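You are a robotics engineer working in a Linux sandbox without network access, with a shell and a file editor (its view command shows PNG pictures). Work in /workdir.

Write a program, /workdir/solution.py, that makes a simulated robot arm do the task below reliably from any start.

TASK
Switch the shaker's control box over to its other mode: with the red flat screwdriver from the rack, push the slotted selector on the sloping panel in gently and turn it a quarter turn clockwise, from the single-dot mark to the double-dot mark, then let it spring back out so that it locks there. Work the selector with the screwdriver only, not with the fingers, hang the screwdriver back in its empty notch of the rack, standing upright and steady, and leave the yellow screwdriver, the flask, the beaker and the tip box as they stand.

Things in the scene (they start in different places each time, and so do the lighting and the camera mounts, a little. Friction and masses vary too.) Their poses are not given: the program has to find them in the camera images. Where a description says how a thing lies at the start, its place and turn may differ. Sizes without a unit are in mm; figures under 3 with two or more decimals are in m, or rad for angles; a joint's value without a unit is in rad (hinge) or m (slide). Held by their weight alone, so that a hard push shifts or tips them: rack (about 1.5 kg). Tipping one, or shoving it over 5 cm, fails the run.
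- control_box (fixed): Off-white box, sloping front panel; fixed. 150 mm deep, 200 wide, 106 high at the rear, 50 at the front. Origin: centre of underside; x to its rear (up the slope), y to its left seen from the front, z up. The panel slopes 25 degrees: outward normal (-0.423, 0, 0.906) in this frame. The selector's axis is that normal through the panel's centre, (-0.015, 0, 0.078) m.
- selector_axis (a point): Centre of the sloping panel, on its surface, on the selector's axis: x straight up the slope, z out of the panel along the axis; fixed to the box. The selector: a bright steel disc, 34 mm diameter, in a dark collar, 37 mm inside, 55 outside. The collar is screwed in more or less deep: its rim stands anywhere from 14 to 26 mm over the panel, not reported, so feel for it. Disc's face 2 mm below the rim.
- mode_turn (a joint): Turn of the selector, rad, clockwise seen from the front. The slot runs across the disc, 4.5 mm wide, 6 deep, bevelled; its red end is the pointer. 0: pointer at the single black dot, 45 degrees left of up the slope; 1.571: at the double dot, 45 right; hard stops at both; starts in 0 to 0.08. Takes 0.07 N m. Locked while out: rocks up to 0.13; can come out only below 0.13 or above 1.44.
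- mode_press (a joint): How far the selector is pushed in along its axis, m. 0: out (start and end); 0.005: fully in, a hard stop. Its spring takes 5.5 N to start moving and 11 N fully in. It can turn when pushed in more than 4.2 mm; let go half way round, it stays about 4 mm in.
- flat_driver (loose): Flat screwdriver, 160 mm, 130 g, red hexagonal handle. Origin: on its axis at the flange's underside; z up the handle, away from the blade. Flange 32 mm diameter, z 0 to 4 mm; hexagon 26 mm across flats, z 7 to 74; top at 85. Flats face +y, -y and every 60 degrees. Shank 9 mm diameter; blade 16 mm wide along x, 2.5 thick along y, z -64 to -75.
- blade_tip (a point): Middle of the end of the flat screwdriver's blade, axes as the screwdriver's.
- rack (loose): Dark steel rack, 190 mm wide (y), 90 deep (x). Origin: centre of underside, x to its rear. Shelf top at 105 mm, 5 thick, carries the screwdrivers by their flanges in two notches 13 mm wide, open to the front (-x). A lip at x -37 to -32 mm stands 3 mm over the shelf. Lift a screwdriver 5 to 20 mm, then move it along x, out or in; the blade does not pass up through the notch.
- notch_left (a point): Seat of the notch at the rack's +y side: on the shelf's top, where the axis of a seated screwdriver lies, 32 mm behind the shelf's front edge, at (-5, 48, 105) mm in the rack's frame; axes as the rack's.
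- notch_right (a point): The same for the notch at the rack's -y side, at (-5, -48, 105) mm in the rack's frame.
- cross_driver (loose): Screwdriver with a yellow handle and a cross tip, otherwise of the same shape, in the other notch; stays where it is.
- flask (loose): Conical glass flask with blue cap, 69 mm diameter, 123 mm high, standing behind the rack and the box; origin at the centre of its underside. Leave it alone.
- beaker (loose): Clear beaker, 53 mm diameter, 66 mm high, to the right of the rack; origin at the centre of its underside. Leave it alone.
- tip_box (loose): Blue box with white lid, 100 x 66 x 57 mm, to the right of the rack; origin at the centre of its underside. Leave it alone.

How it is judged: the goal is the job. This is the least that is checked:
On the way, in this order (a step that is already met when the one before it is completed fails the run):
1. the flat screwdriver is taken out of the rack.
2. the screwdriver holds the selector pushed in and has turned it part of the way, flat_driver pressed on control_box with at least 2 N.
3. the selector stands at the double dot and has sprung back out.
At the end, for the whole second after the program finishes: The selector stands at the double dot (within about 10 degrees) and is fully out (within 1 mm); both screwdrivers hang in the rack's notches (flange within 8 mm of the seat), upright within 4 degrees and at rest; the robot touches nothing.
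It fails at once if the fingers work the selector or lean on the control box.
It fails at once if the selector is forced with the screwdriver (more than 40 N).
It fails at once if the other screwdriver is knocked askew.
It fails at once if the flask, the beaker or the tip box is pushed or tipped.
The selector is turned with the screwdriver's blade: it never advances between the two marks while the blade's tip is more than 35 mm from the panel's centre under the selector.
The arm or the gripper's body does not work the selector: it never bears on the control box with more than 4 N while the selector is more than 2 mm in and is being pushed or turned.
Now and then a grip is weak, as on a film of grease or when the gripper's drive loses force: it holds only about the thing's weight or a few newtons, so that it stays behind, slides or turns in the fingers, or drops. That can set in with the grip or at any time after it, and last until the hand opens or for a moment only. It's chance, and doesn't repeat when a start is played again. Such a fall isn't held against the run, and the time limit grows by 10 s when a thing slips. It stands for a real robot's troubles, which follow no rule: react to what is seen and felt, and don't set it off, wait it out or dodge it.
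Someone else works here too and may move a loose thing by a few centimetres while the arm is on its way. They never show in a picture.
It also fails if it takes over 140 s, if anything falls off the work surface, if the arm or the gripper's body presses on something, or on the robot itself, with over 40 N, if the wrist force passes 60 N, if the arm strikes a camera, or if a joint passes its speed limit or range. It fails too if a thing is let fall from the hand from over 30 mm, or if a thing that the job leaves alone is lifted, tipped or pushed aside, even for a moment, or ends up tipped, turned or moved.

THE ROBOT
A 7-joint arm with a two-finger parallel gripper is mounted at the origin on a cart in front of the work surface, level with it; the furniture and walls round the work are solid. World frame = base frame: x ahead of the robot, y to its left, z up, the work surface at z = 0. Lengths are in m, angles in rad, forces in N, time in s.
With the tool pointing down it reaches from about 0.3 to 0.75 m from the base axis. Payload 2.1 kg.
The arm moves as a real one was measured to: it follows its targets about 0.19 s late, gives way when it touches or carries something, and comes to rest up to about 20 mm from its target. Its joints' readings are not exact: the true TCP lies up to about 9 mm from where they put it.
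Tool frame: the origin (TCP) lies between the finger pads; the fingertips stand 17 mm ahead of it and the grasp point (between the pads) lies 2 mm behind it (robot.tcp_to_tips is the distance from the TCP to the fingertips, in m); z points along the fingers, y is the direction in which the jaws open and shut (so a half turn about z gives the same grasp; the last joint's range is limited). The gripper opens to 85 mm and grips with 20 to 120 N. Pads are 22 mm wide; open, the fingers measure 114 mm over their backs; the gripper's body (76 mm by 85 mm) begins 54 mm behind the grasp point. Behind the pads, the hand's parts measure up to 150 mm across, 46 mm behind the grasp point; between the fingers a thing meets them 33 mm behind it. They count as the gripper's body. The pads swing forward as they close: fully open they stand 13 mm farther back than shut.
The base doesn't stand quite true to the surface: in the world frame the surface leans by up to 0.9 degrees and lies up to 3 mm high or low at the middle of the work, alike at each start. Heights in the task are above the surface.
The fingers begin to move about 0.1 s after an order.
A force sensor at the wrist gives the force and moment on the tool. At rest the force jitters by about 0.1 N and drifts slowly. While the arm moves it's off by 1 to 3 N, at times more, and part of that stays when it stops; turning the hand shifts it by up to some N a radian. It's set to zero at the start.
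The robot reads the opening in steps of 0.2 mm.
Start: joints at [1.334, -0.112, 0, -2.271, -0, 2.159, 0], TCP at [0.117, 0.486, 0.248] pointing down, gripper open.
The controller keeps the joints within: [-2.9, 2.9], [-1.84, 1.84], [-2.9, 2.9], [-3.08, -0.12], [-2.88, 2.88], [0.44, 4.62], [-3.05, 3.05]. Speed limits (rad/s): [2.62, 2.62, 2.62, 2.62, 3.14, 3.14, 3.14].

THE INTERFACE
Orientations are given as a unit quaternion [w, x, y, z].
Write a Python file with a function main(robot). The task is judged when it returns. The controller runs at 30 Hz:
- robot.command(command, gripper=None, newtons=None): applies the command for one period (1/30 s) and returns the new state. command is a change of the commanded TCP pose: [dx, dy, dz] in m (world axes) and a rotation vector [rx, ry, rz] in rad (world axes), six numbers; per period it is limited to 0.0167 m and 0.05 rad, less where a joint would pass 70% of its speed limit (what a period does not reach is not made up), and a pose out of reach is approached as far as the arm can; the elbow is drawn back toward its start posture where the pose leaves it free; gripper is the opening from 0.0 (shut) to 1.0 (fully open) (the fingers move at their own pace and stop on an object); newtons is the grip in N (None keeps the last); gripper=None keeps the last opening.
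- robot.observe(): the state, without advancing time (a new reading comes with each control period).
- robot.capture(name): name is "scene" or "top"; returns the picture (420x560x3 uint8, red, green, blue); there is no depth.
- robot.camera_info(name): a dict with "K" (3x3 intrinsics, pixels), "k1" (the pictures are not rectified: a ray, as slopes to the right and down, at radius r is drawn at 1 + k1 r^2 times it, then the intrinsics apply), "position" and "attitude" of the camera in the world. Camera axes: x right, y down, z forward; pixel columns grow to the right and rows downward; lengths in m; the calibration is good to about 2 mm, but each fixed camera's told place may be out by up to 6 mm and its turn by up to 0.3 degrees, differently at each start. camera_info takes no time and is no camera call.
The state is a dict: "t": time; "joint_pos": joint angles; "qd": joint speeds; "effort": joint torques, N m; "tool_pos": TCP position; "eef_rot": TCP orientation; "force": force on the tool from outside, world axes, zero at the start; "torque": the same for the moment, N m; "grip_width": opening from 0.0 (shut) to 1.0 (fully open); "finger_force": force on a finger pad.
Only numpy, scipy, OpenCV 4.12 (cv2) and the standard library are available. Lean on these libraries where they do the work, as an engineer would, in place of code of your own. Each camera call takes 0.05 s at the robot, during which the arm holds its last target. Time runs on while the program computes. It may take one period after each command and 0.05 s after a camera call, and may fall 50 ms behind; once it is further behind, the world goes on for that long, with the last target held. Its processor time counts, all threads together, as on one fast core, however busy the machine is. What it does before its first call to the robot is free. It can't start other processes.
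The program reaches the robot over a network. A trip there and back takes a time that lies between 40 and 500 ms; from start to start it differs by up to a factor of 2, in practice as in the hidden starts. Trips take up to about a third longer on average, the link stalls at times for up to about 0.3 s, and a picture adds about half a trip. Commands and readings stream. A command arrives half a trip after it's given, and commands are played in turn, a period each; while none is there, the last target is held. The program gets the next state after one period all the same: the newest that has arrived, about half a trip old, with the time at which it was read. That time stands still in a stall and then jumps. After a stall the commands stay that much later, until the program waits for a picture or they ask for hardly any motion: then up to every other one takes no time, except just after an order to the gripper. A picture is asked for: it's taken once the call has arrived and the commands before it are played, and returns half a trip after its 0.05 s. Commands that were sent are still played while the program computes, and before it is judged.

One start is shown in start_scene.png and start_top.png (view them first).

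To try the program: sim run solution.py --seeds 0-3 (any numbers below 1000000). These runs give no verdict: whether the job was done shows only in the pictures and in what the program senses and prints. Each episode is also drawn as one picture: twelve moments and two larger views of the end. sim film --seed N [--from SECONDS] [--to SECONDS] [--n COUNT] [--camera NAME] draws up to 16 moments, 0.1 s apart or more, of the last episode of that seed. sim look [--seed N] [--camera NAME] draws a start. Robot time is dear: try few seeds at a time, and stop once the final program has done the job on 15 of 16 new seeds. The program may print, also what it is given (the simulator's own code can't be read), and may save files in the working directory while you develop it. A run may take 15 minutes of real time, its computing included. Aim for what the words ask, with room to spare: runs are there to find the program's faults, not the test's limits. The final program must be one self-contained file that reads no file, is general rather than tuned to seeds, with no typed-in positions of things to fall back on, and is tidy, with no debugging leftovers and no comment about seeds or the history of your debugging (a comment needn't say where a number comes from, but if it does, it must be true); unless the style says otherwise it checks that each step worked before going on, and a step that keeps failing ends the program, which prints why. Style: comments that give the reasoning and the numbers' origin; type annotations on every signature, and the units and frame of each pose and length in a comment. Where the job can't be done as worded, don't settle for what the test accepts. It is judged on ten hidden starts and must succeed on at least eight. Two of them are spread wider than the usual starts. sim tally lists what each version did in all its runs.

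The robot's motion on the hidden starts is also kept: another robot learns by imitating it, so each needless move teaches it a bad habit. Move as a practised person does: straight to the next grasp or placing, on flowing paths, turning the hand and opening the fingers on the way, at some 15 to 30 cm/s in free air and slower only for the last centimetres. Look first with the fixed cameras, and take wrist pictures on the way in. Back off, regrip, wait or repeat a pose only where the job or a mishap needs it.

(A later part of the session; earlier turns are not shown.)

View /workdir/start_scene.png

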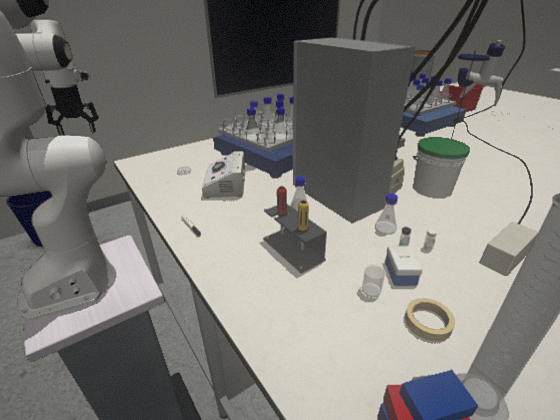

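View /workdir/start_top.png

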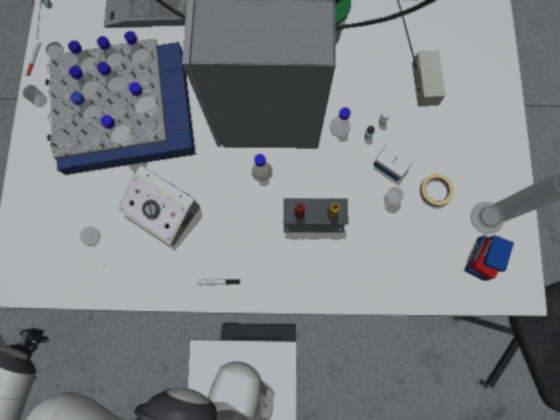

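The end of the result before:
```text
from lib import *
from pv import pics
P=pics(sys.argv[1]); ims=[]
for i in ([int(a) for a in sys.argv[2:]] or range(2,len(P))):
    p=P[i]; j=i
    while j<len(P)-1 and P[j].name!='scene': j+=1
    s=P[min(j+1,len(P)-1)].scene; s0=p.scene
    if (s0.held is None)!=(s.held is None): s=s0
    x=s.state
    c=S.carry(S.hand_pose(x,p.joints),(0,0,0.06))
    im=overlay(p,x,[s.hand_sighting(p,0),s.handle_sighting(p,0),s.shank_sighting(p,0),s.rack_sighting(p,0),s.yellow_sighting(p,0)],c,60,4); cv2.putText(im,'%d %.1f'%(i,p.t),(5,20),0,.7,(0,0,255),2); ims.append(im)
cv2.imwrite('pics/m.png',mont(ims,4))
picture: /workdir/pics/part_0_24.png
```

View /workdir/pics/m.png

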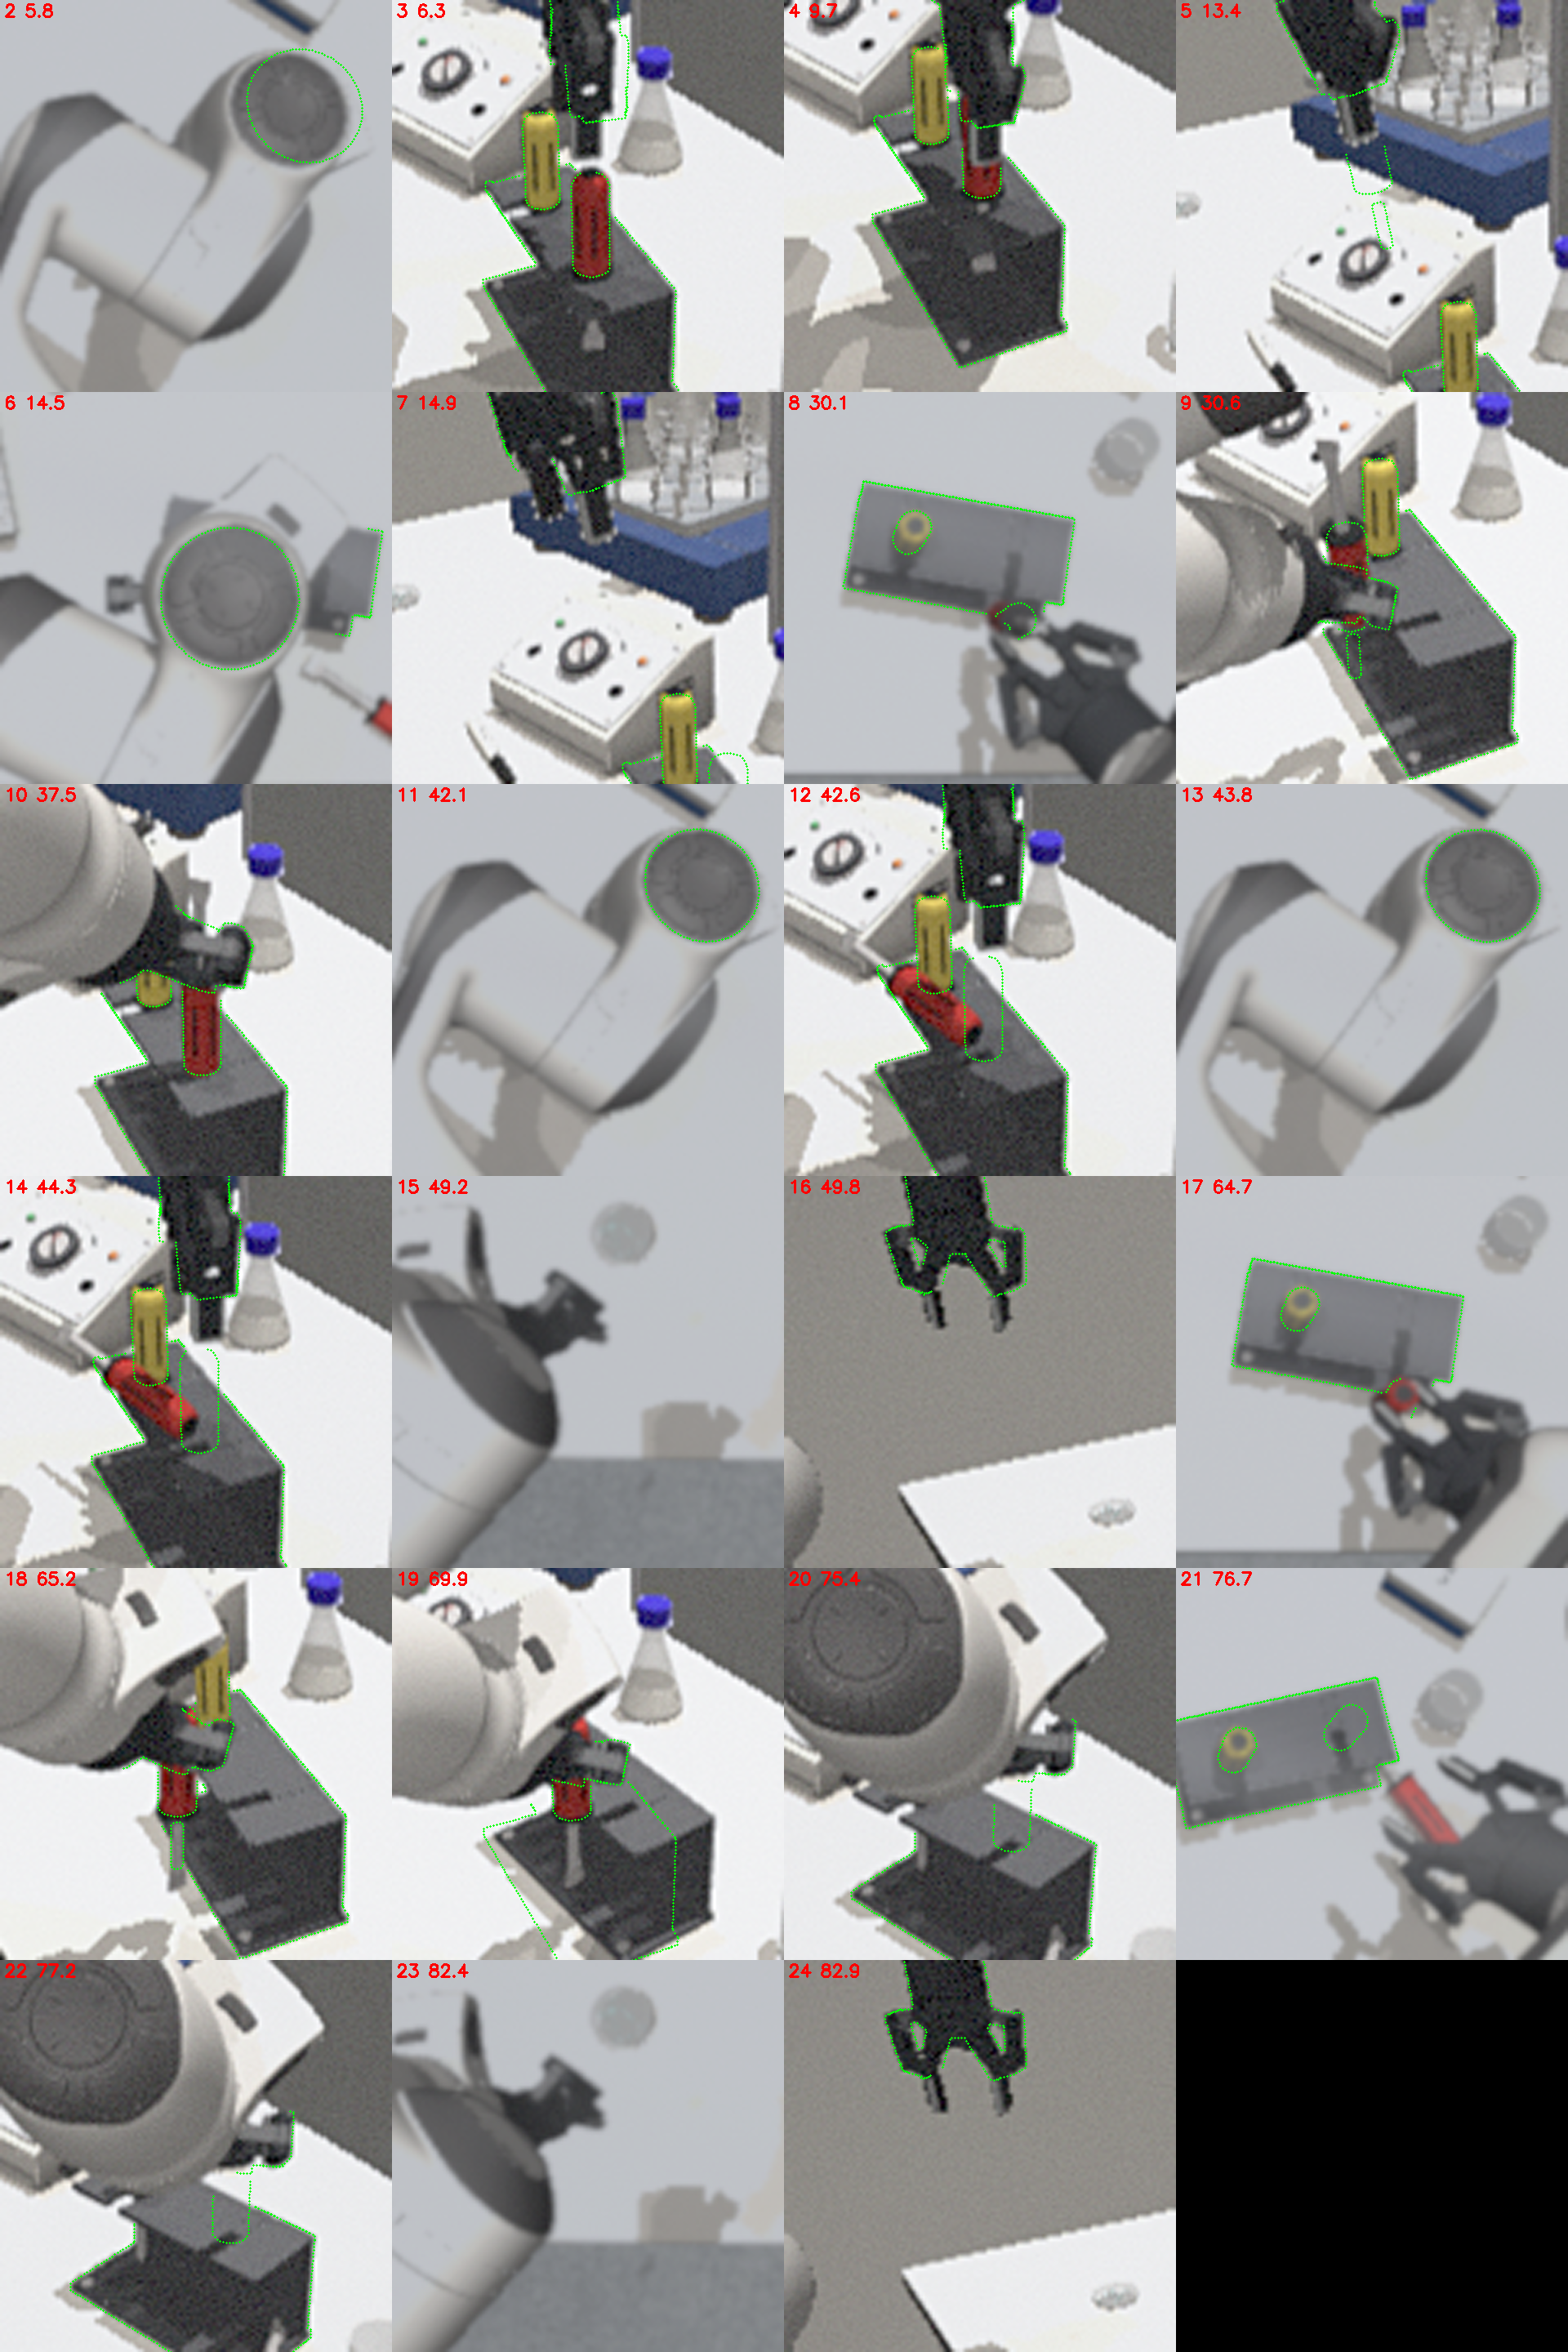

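```bash
cd /workdir && export OMP_NUM_THREADS=1 && cat > dev/fv.py <<'P'
from lib import *
from pv import pics
import copy
ims=[]
cases=[('f1_24',6),('f1_24',13),('f1_24',15),('f1_24',21),('f1_24',23)]
for f in ['f1_25','t4_3']+sys.argv[1:]:
    try: P=pics(f)
    except Exception as e: print(e); continue
    cases+=[(f,i) for i in range(4,len(P)-1) if P[i].name=='top' and P[i].opening>.04 and P[i].channels['red'][tuple(P[i].project(P[i].scene.state,P[i].scene.seat_pose(P[i].scene.state)[None,:3,3]+(0,0,.05))[0][0,::-1].astype(int))]<20 and (i+2>=len(P) or getattr(P[i+2].scene,'lying',None) is not None or P[i+2].scene.held is not None and abs(P[i+2].scene.held[2,2])<.9)]
for f,i in cases:
    P=pics(f); s=copy.deepcopy(P[i].scene); s.backdrop={'top':P[0],'scene':P[1]}; s.seat_driver()
    t=time.time(); r=s.find_fallen(P[i],P[i+1]); x=s.state; d=s.driver_pose(x,P[i].joints); print(f,i,r,d[:3,3],d[:3,2],'%.2f'%(time.time()-t))
    for p in P[i:i+2]:
        ims+=[overlay(p,x,[],d[:3,3],50,3,1),overlay(p,x,[s.handle_sighting(p,0),s.shank_sighting(p,0)],d[:3,3],50,3,1)]
cv2.imwrite('pics/m.png',mont(ims,8 if len(ims)>28 else 4))
P
python3 dev/fv.py
```

View /workdir/pics/m.png

```text
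f1_24 6 True [ 0.26 -0.43  0.02] [ 0.56  0.82 -0.11] 0.06
f1_24 13 False [ 0.42 -0.3   0.1 ] [-0. -0.  1.] 0.00
f1_24 15 True [ 0.41 -0.21  0.13] [ 0.11 -0.99 -0.06] 0.06
f1_24 21 False [ 0.4  -0.42  0.02] [ 0.77  0.63 -0.1 ] 0.06
f1_24 23 False [ 0.4  -0.42  0.02] [ 0.79  0.61 -0.02] 0.06
f1_25 10 True [ 0.34 -0.27  0.01] [-0.88 -0.47 -0.03] 0.07
t4_3 18 True [ 0.6  -0.14  0.02] [-0.89 -0.46 -0.02] 0.06
```

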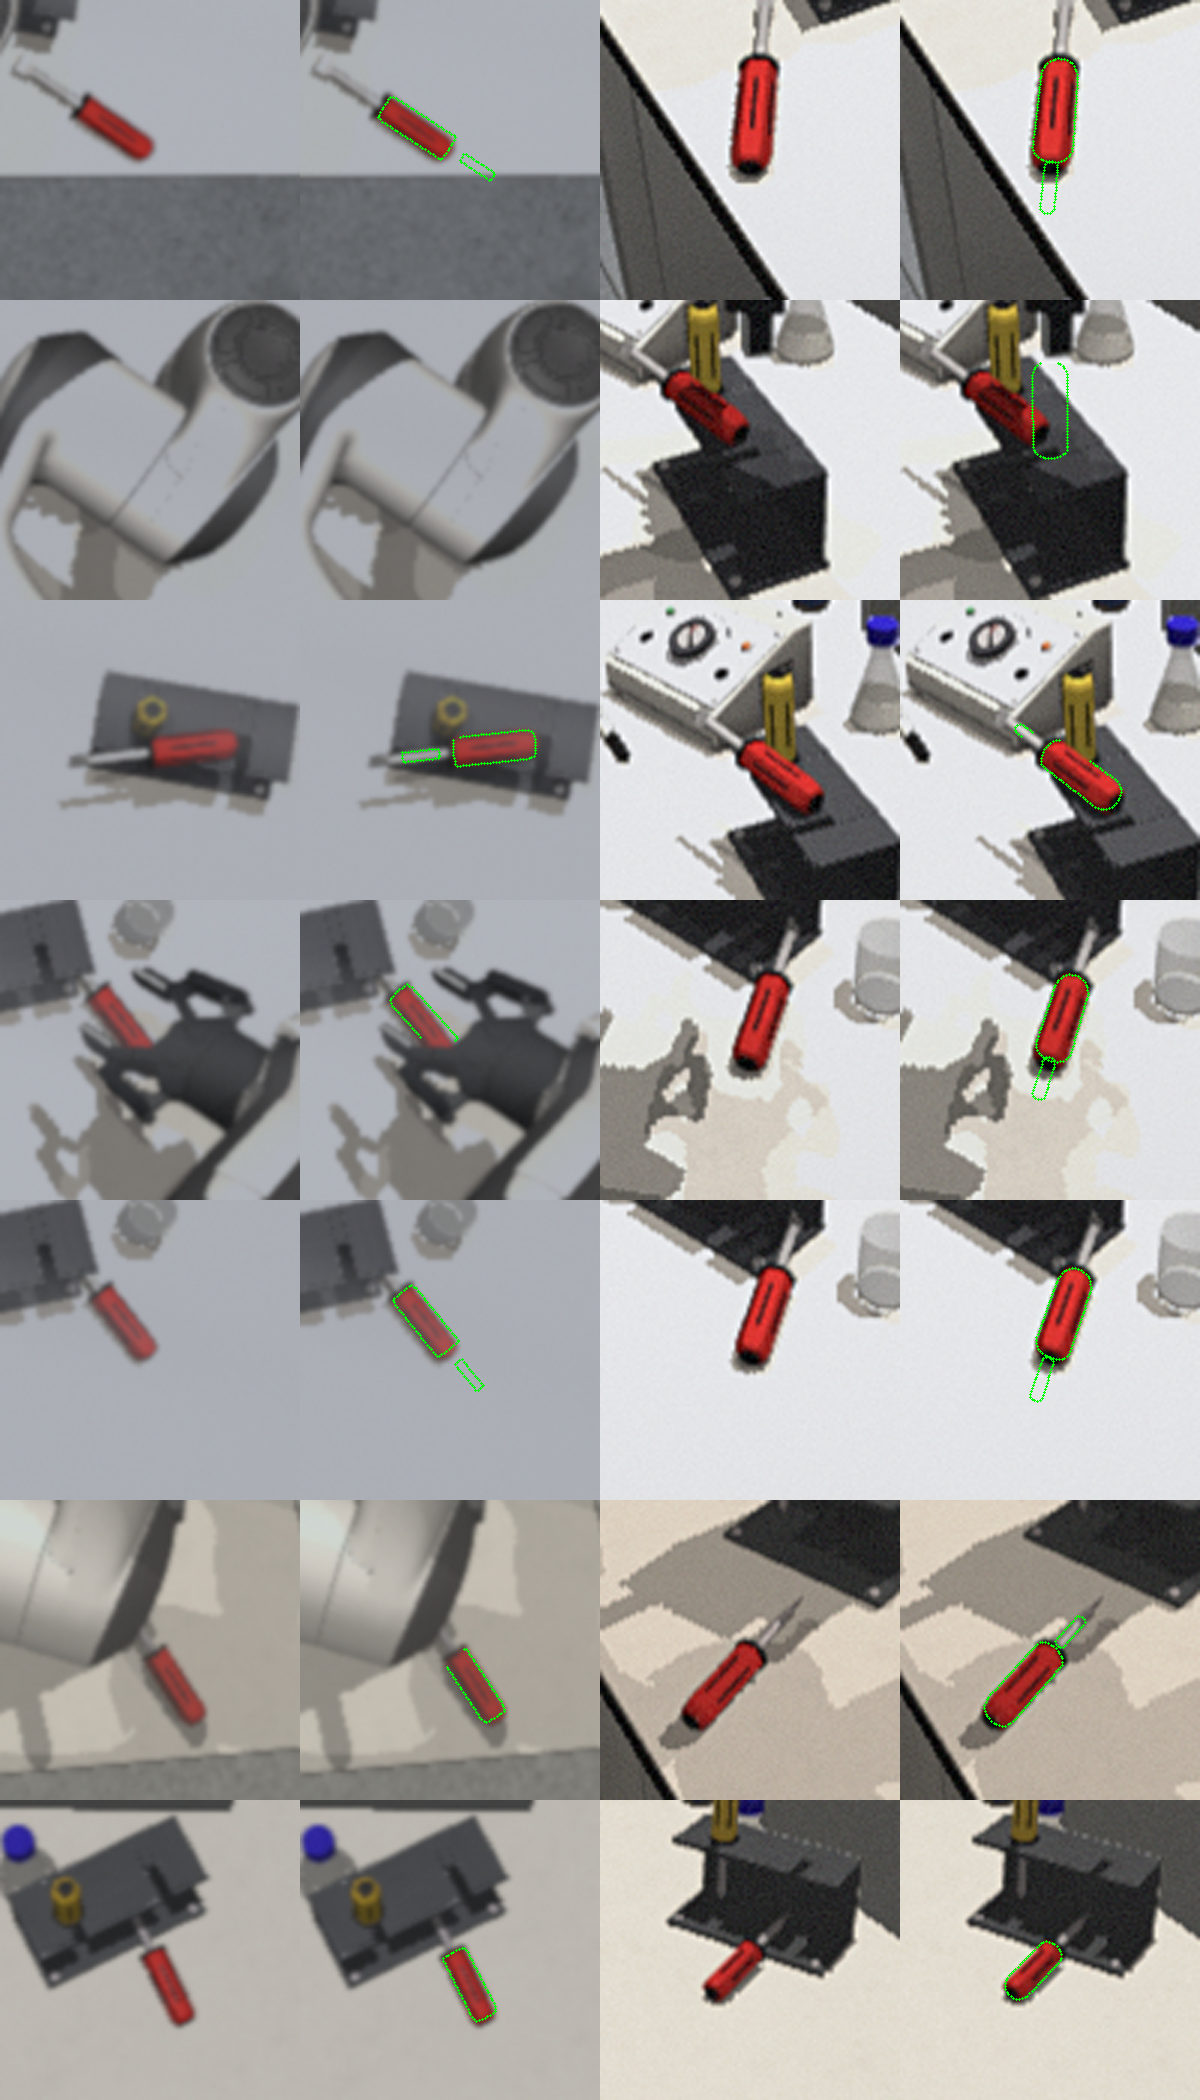

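```bash
cd /workdir && export OMP_NUM_THREADS=1 && python3 dev/tp.py f1_24 64 72; python3 - <<'P'
import sys; sys.path.insert(0,'dev')
from lib import *
from pv import pics
import copy
ims=[]
for f,i in (('f1_24',17),('f1_25',12)):
    P=pics(f); s=P[i+2].scene if P[i+2].scene.held is not None else None
    s=copy.deepcopy(P[i].scene); s.backdrop={'top':P[0],'scene':P[1]}; s.follow_hand(P[i:i+2]); s.follow_held(P[i+1],False); s.follow_rack(P[i:i+2]); x=s.state
    d=s.driver_pose(x,P[i].joints)
    for p in P[i:i+2]:
        ims+=[overlay(p,x,[],d[:3,3]+(0,0,.02),36,7,.8),overlay(p,x,[s.handle_sighting(p,0),s.shank_sighting(p,0),s.rack_sighting(p,0),S.Sighting(p,[S.Shape(lambda x:S.hand_pose(x,p.joints),S.gripper_solids(p.opening),'dark')],[],0)],d[:3,3]+(0,0,.02),36,7,.8)]
cv2.imwrite('pics/m.png',mont(ims,4))
P
```

View /workdir/pics/m.png

View /workdir/pics/p2.png

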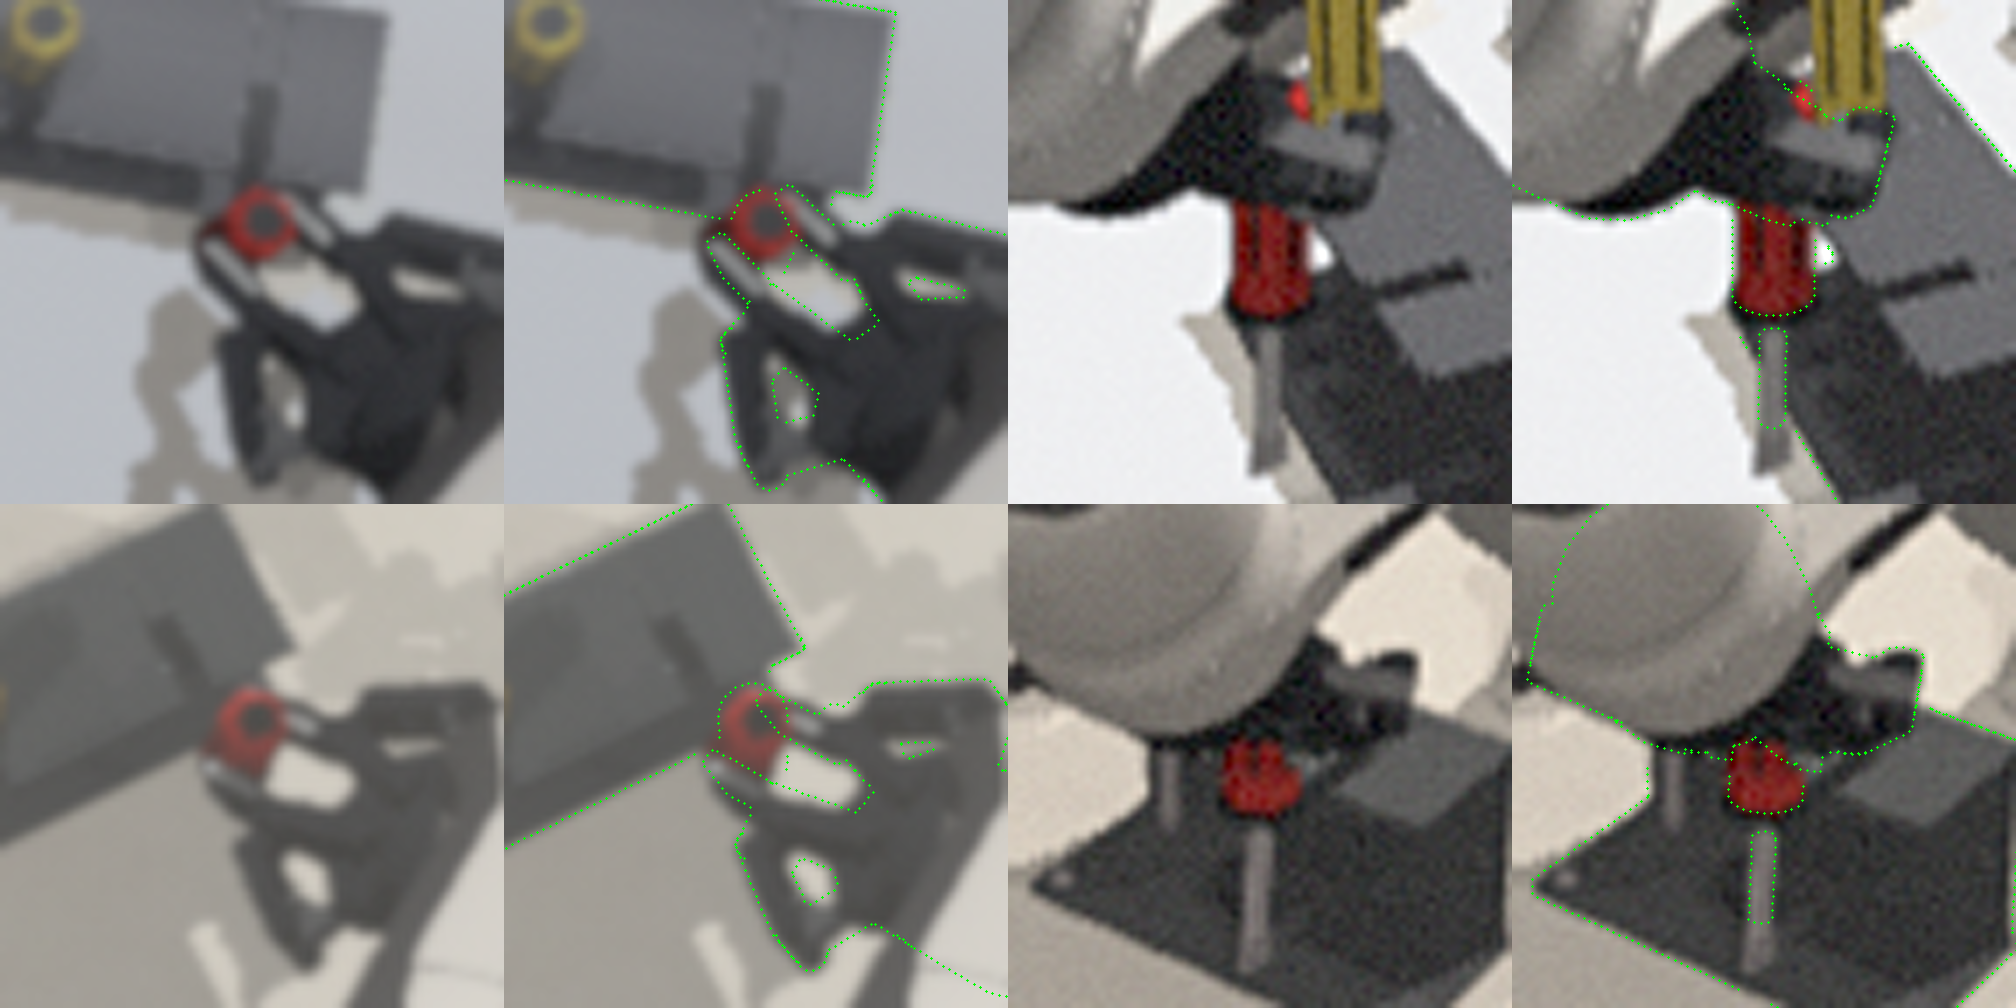

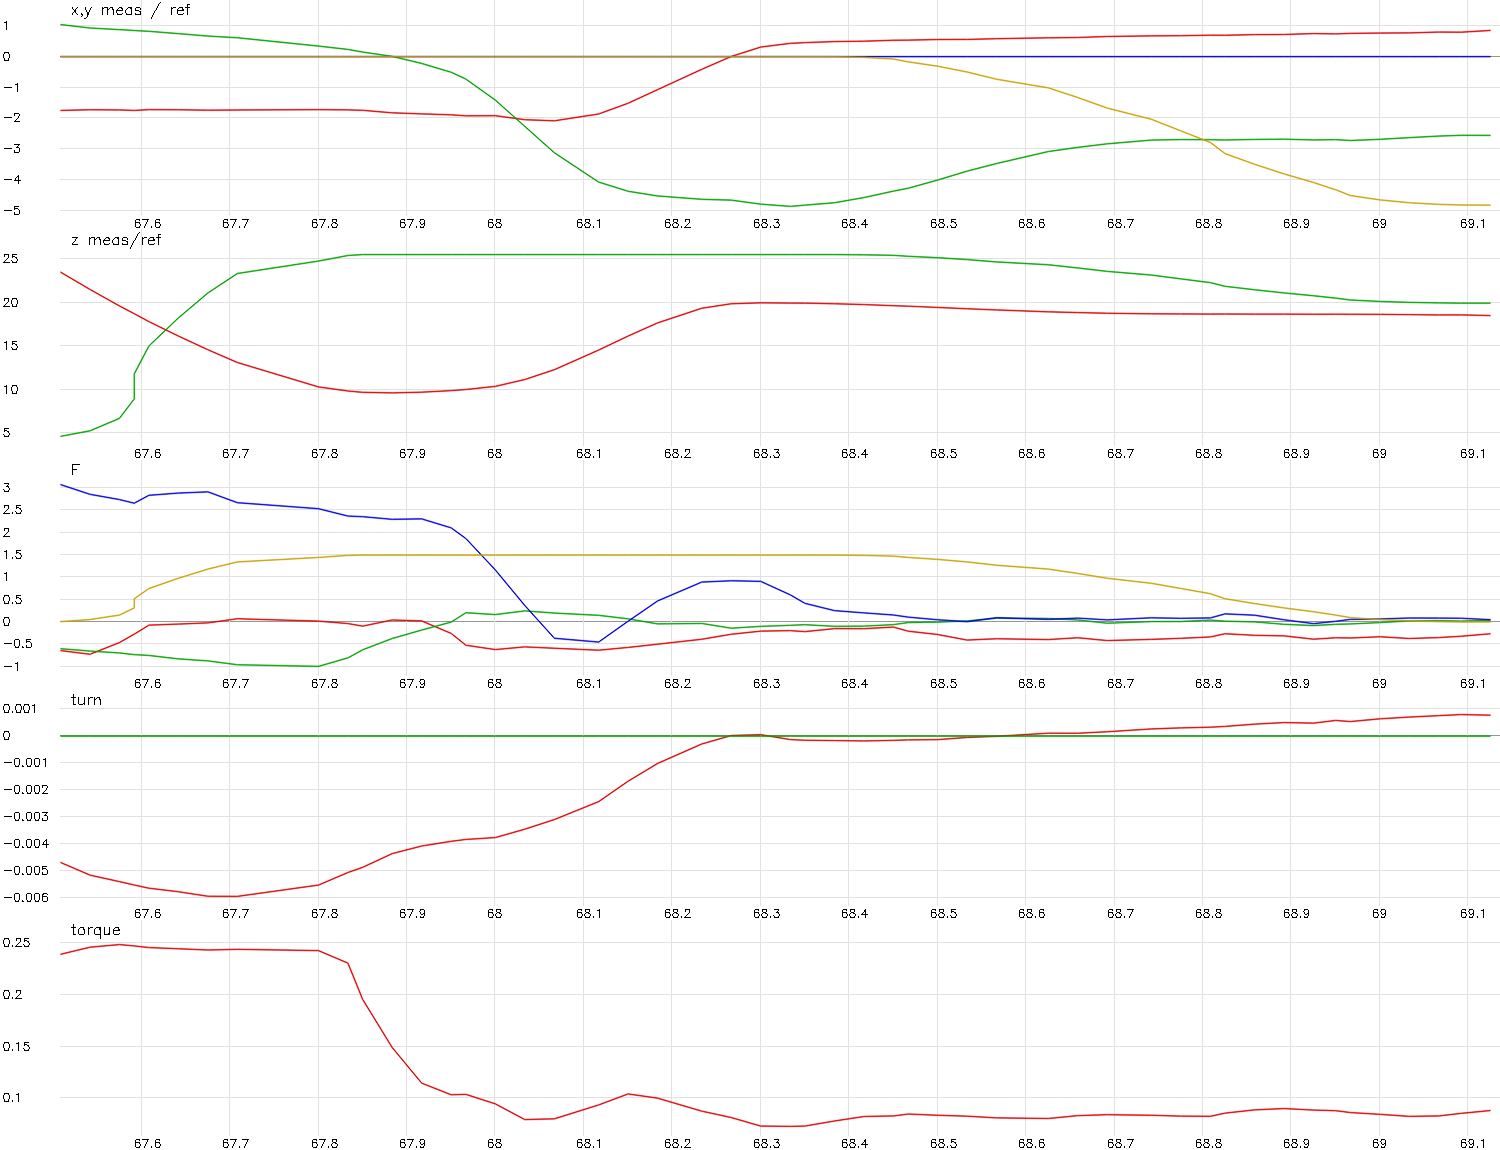

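```bash
cd /workdir && export OMP_NUM_THREADS=1 && cat > dev/ev.py <<'P'
from lib import *
from pv import pics
from scipy.spatial.transform import Rotation as Rot
rows=[]
for f in sys.argv[1:]:
    D=pickle.load(open('data/%s.pkl'%f,'rb')); P=pics(f); L=D['log']
    for i in range(3,len(P)-1):
        if P[i].name=='scene' and P[i-1].name=='top' and P[i].scene.held is not None and P[i+1].scene.held is None:
            s=P[i].scene; n0,n1=D['pics'][i]['n'],D['pics'][i+1]['n']; x=s.state; seat=s.seat_pose(x); ih=S.inverse(S.hand_pose(x,P[i].joints))@s.driver_pose(x,P[i].joints)
            l=L[n0:n1]; t=np.array([a[2]['t'] for a in l]); F=np.array([a[2]['force'] for a in l]); F=(F-F[0])@seat[:3,:3]; M=np.array([a[2]['torque'] for a in l]); M=(M-M[0])@seat[:3,:3]
            pos=np.array([(S.pose(a[2]['tool_pos'],Rot.from_quat(a[2]['eef_rot'],scalar_first=True).as_rotvec())@ih)[:3,3] for a in l])@seat[:3,:3]
            g=np.array([(a[0]@ih)[:3,3] for a in l])@seat[:3,:3]; k=np.argmax(g[:,0]); ref=g[k]
            m=t<t[0]+4
            rows.append((f,t[m]-t[0],np.c_[(pos[:,0]-ref[0])*100,(pos[:,1]-ref[1])*1e3,F[:,0],F[:,1],M[:,1]/.3][m].clip(-6.5,4)))
plot('pics/p2.png',rows,H=150)
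P
python3 dev/ev.py t5_5 t5_6 t5_7 t5_8 t5_9 t5_11 t5_12 t6_20 t6_21 t6_22 t6_23 f1_25
```

View /workdir/pics/p2.png

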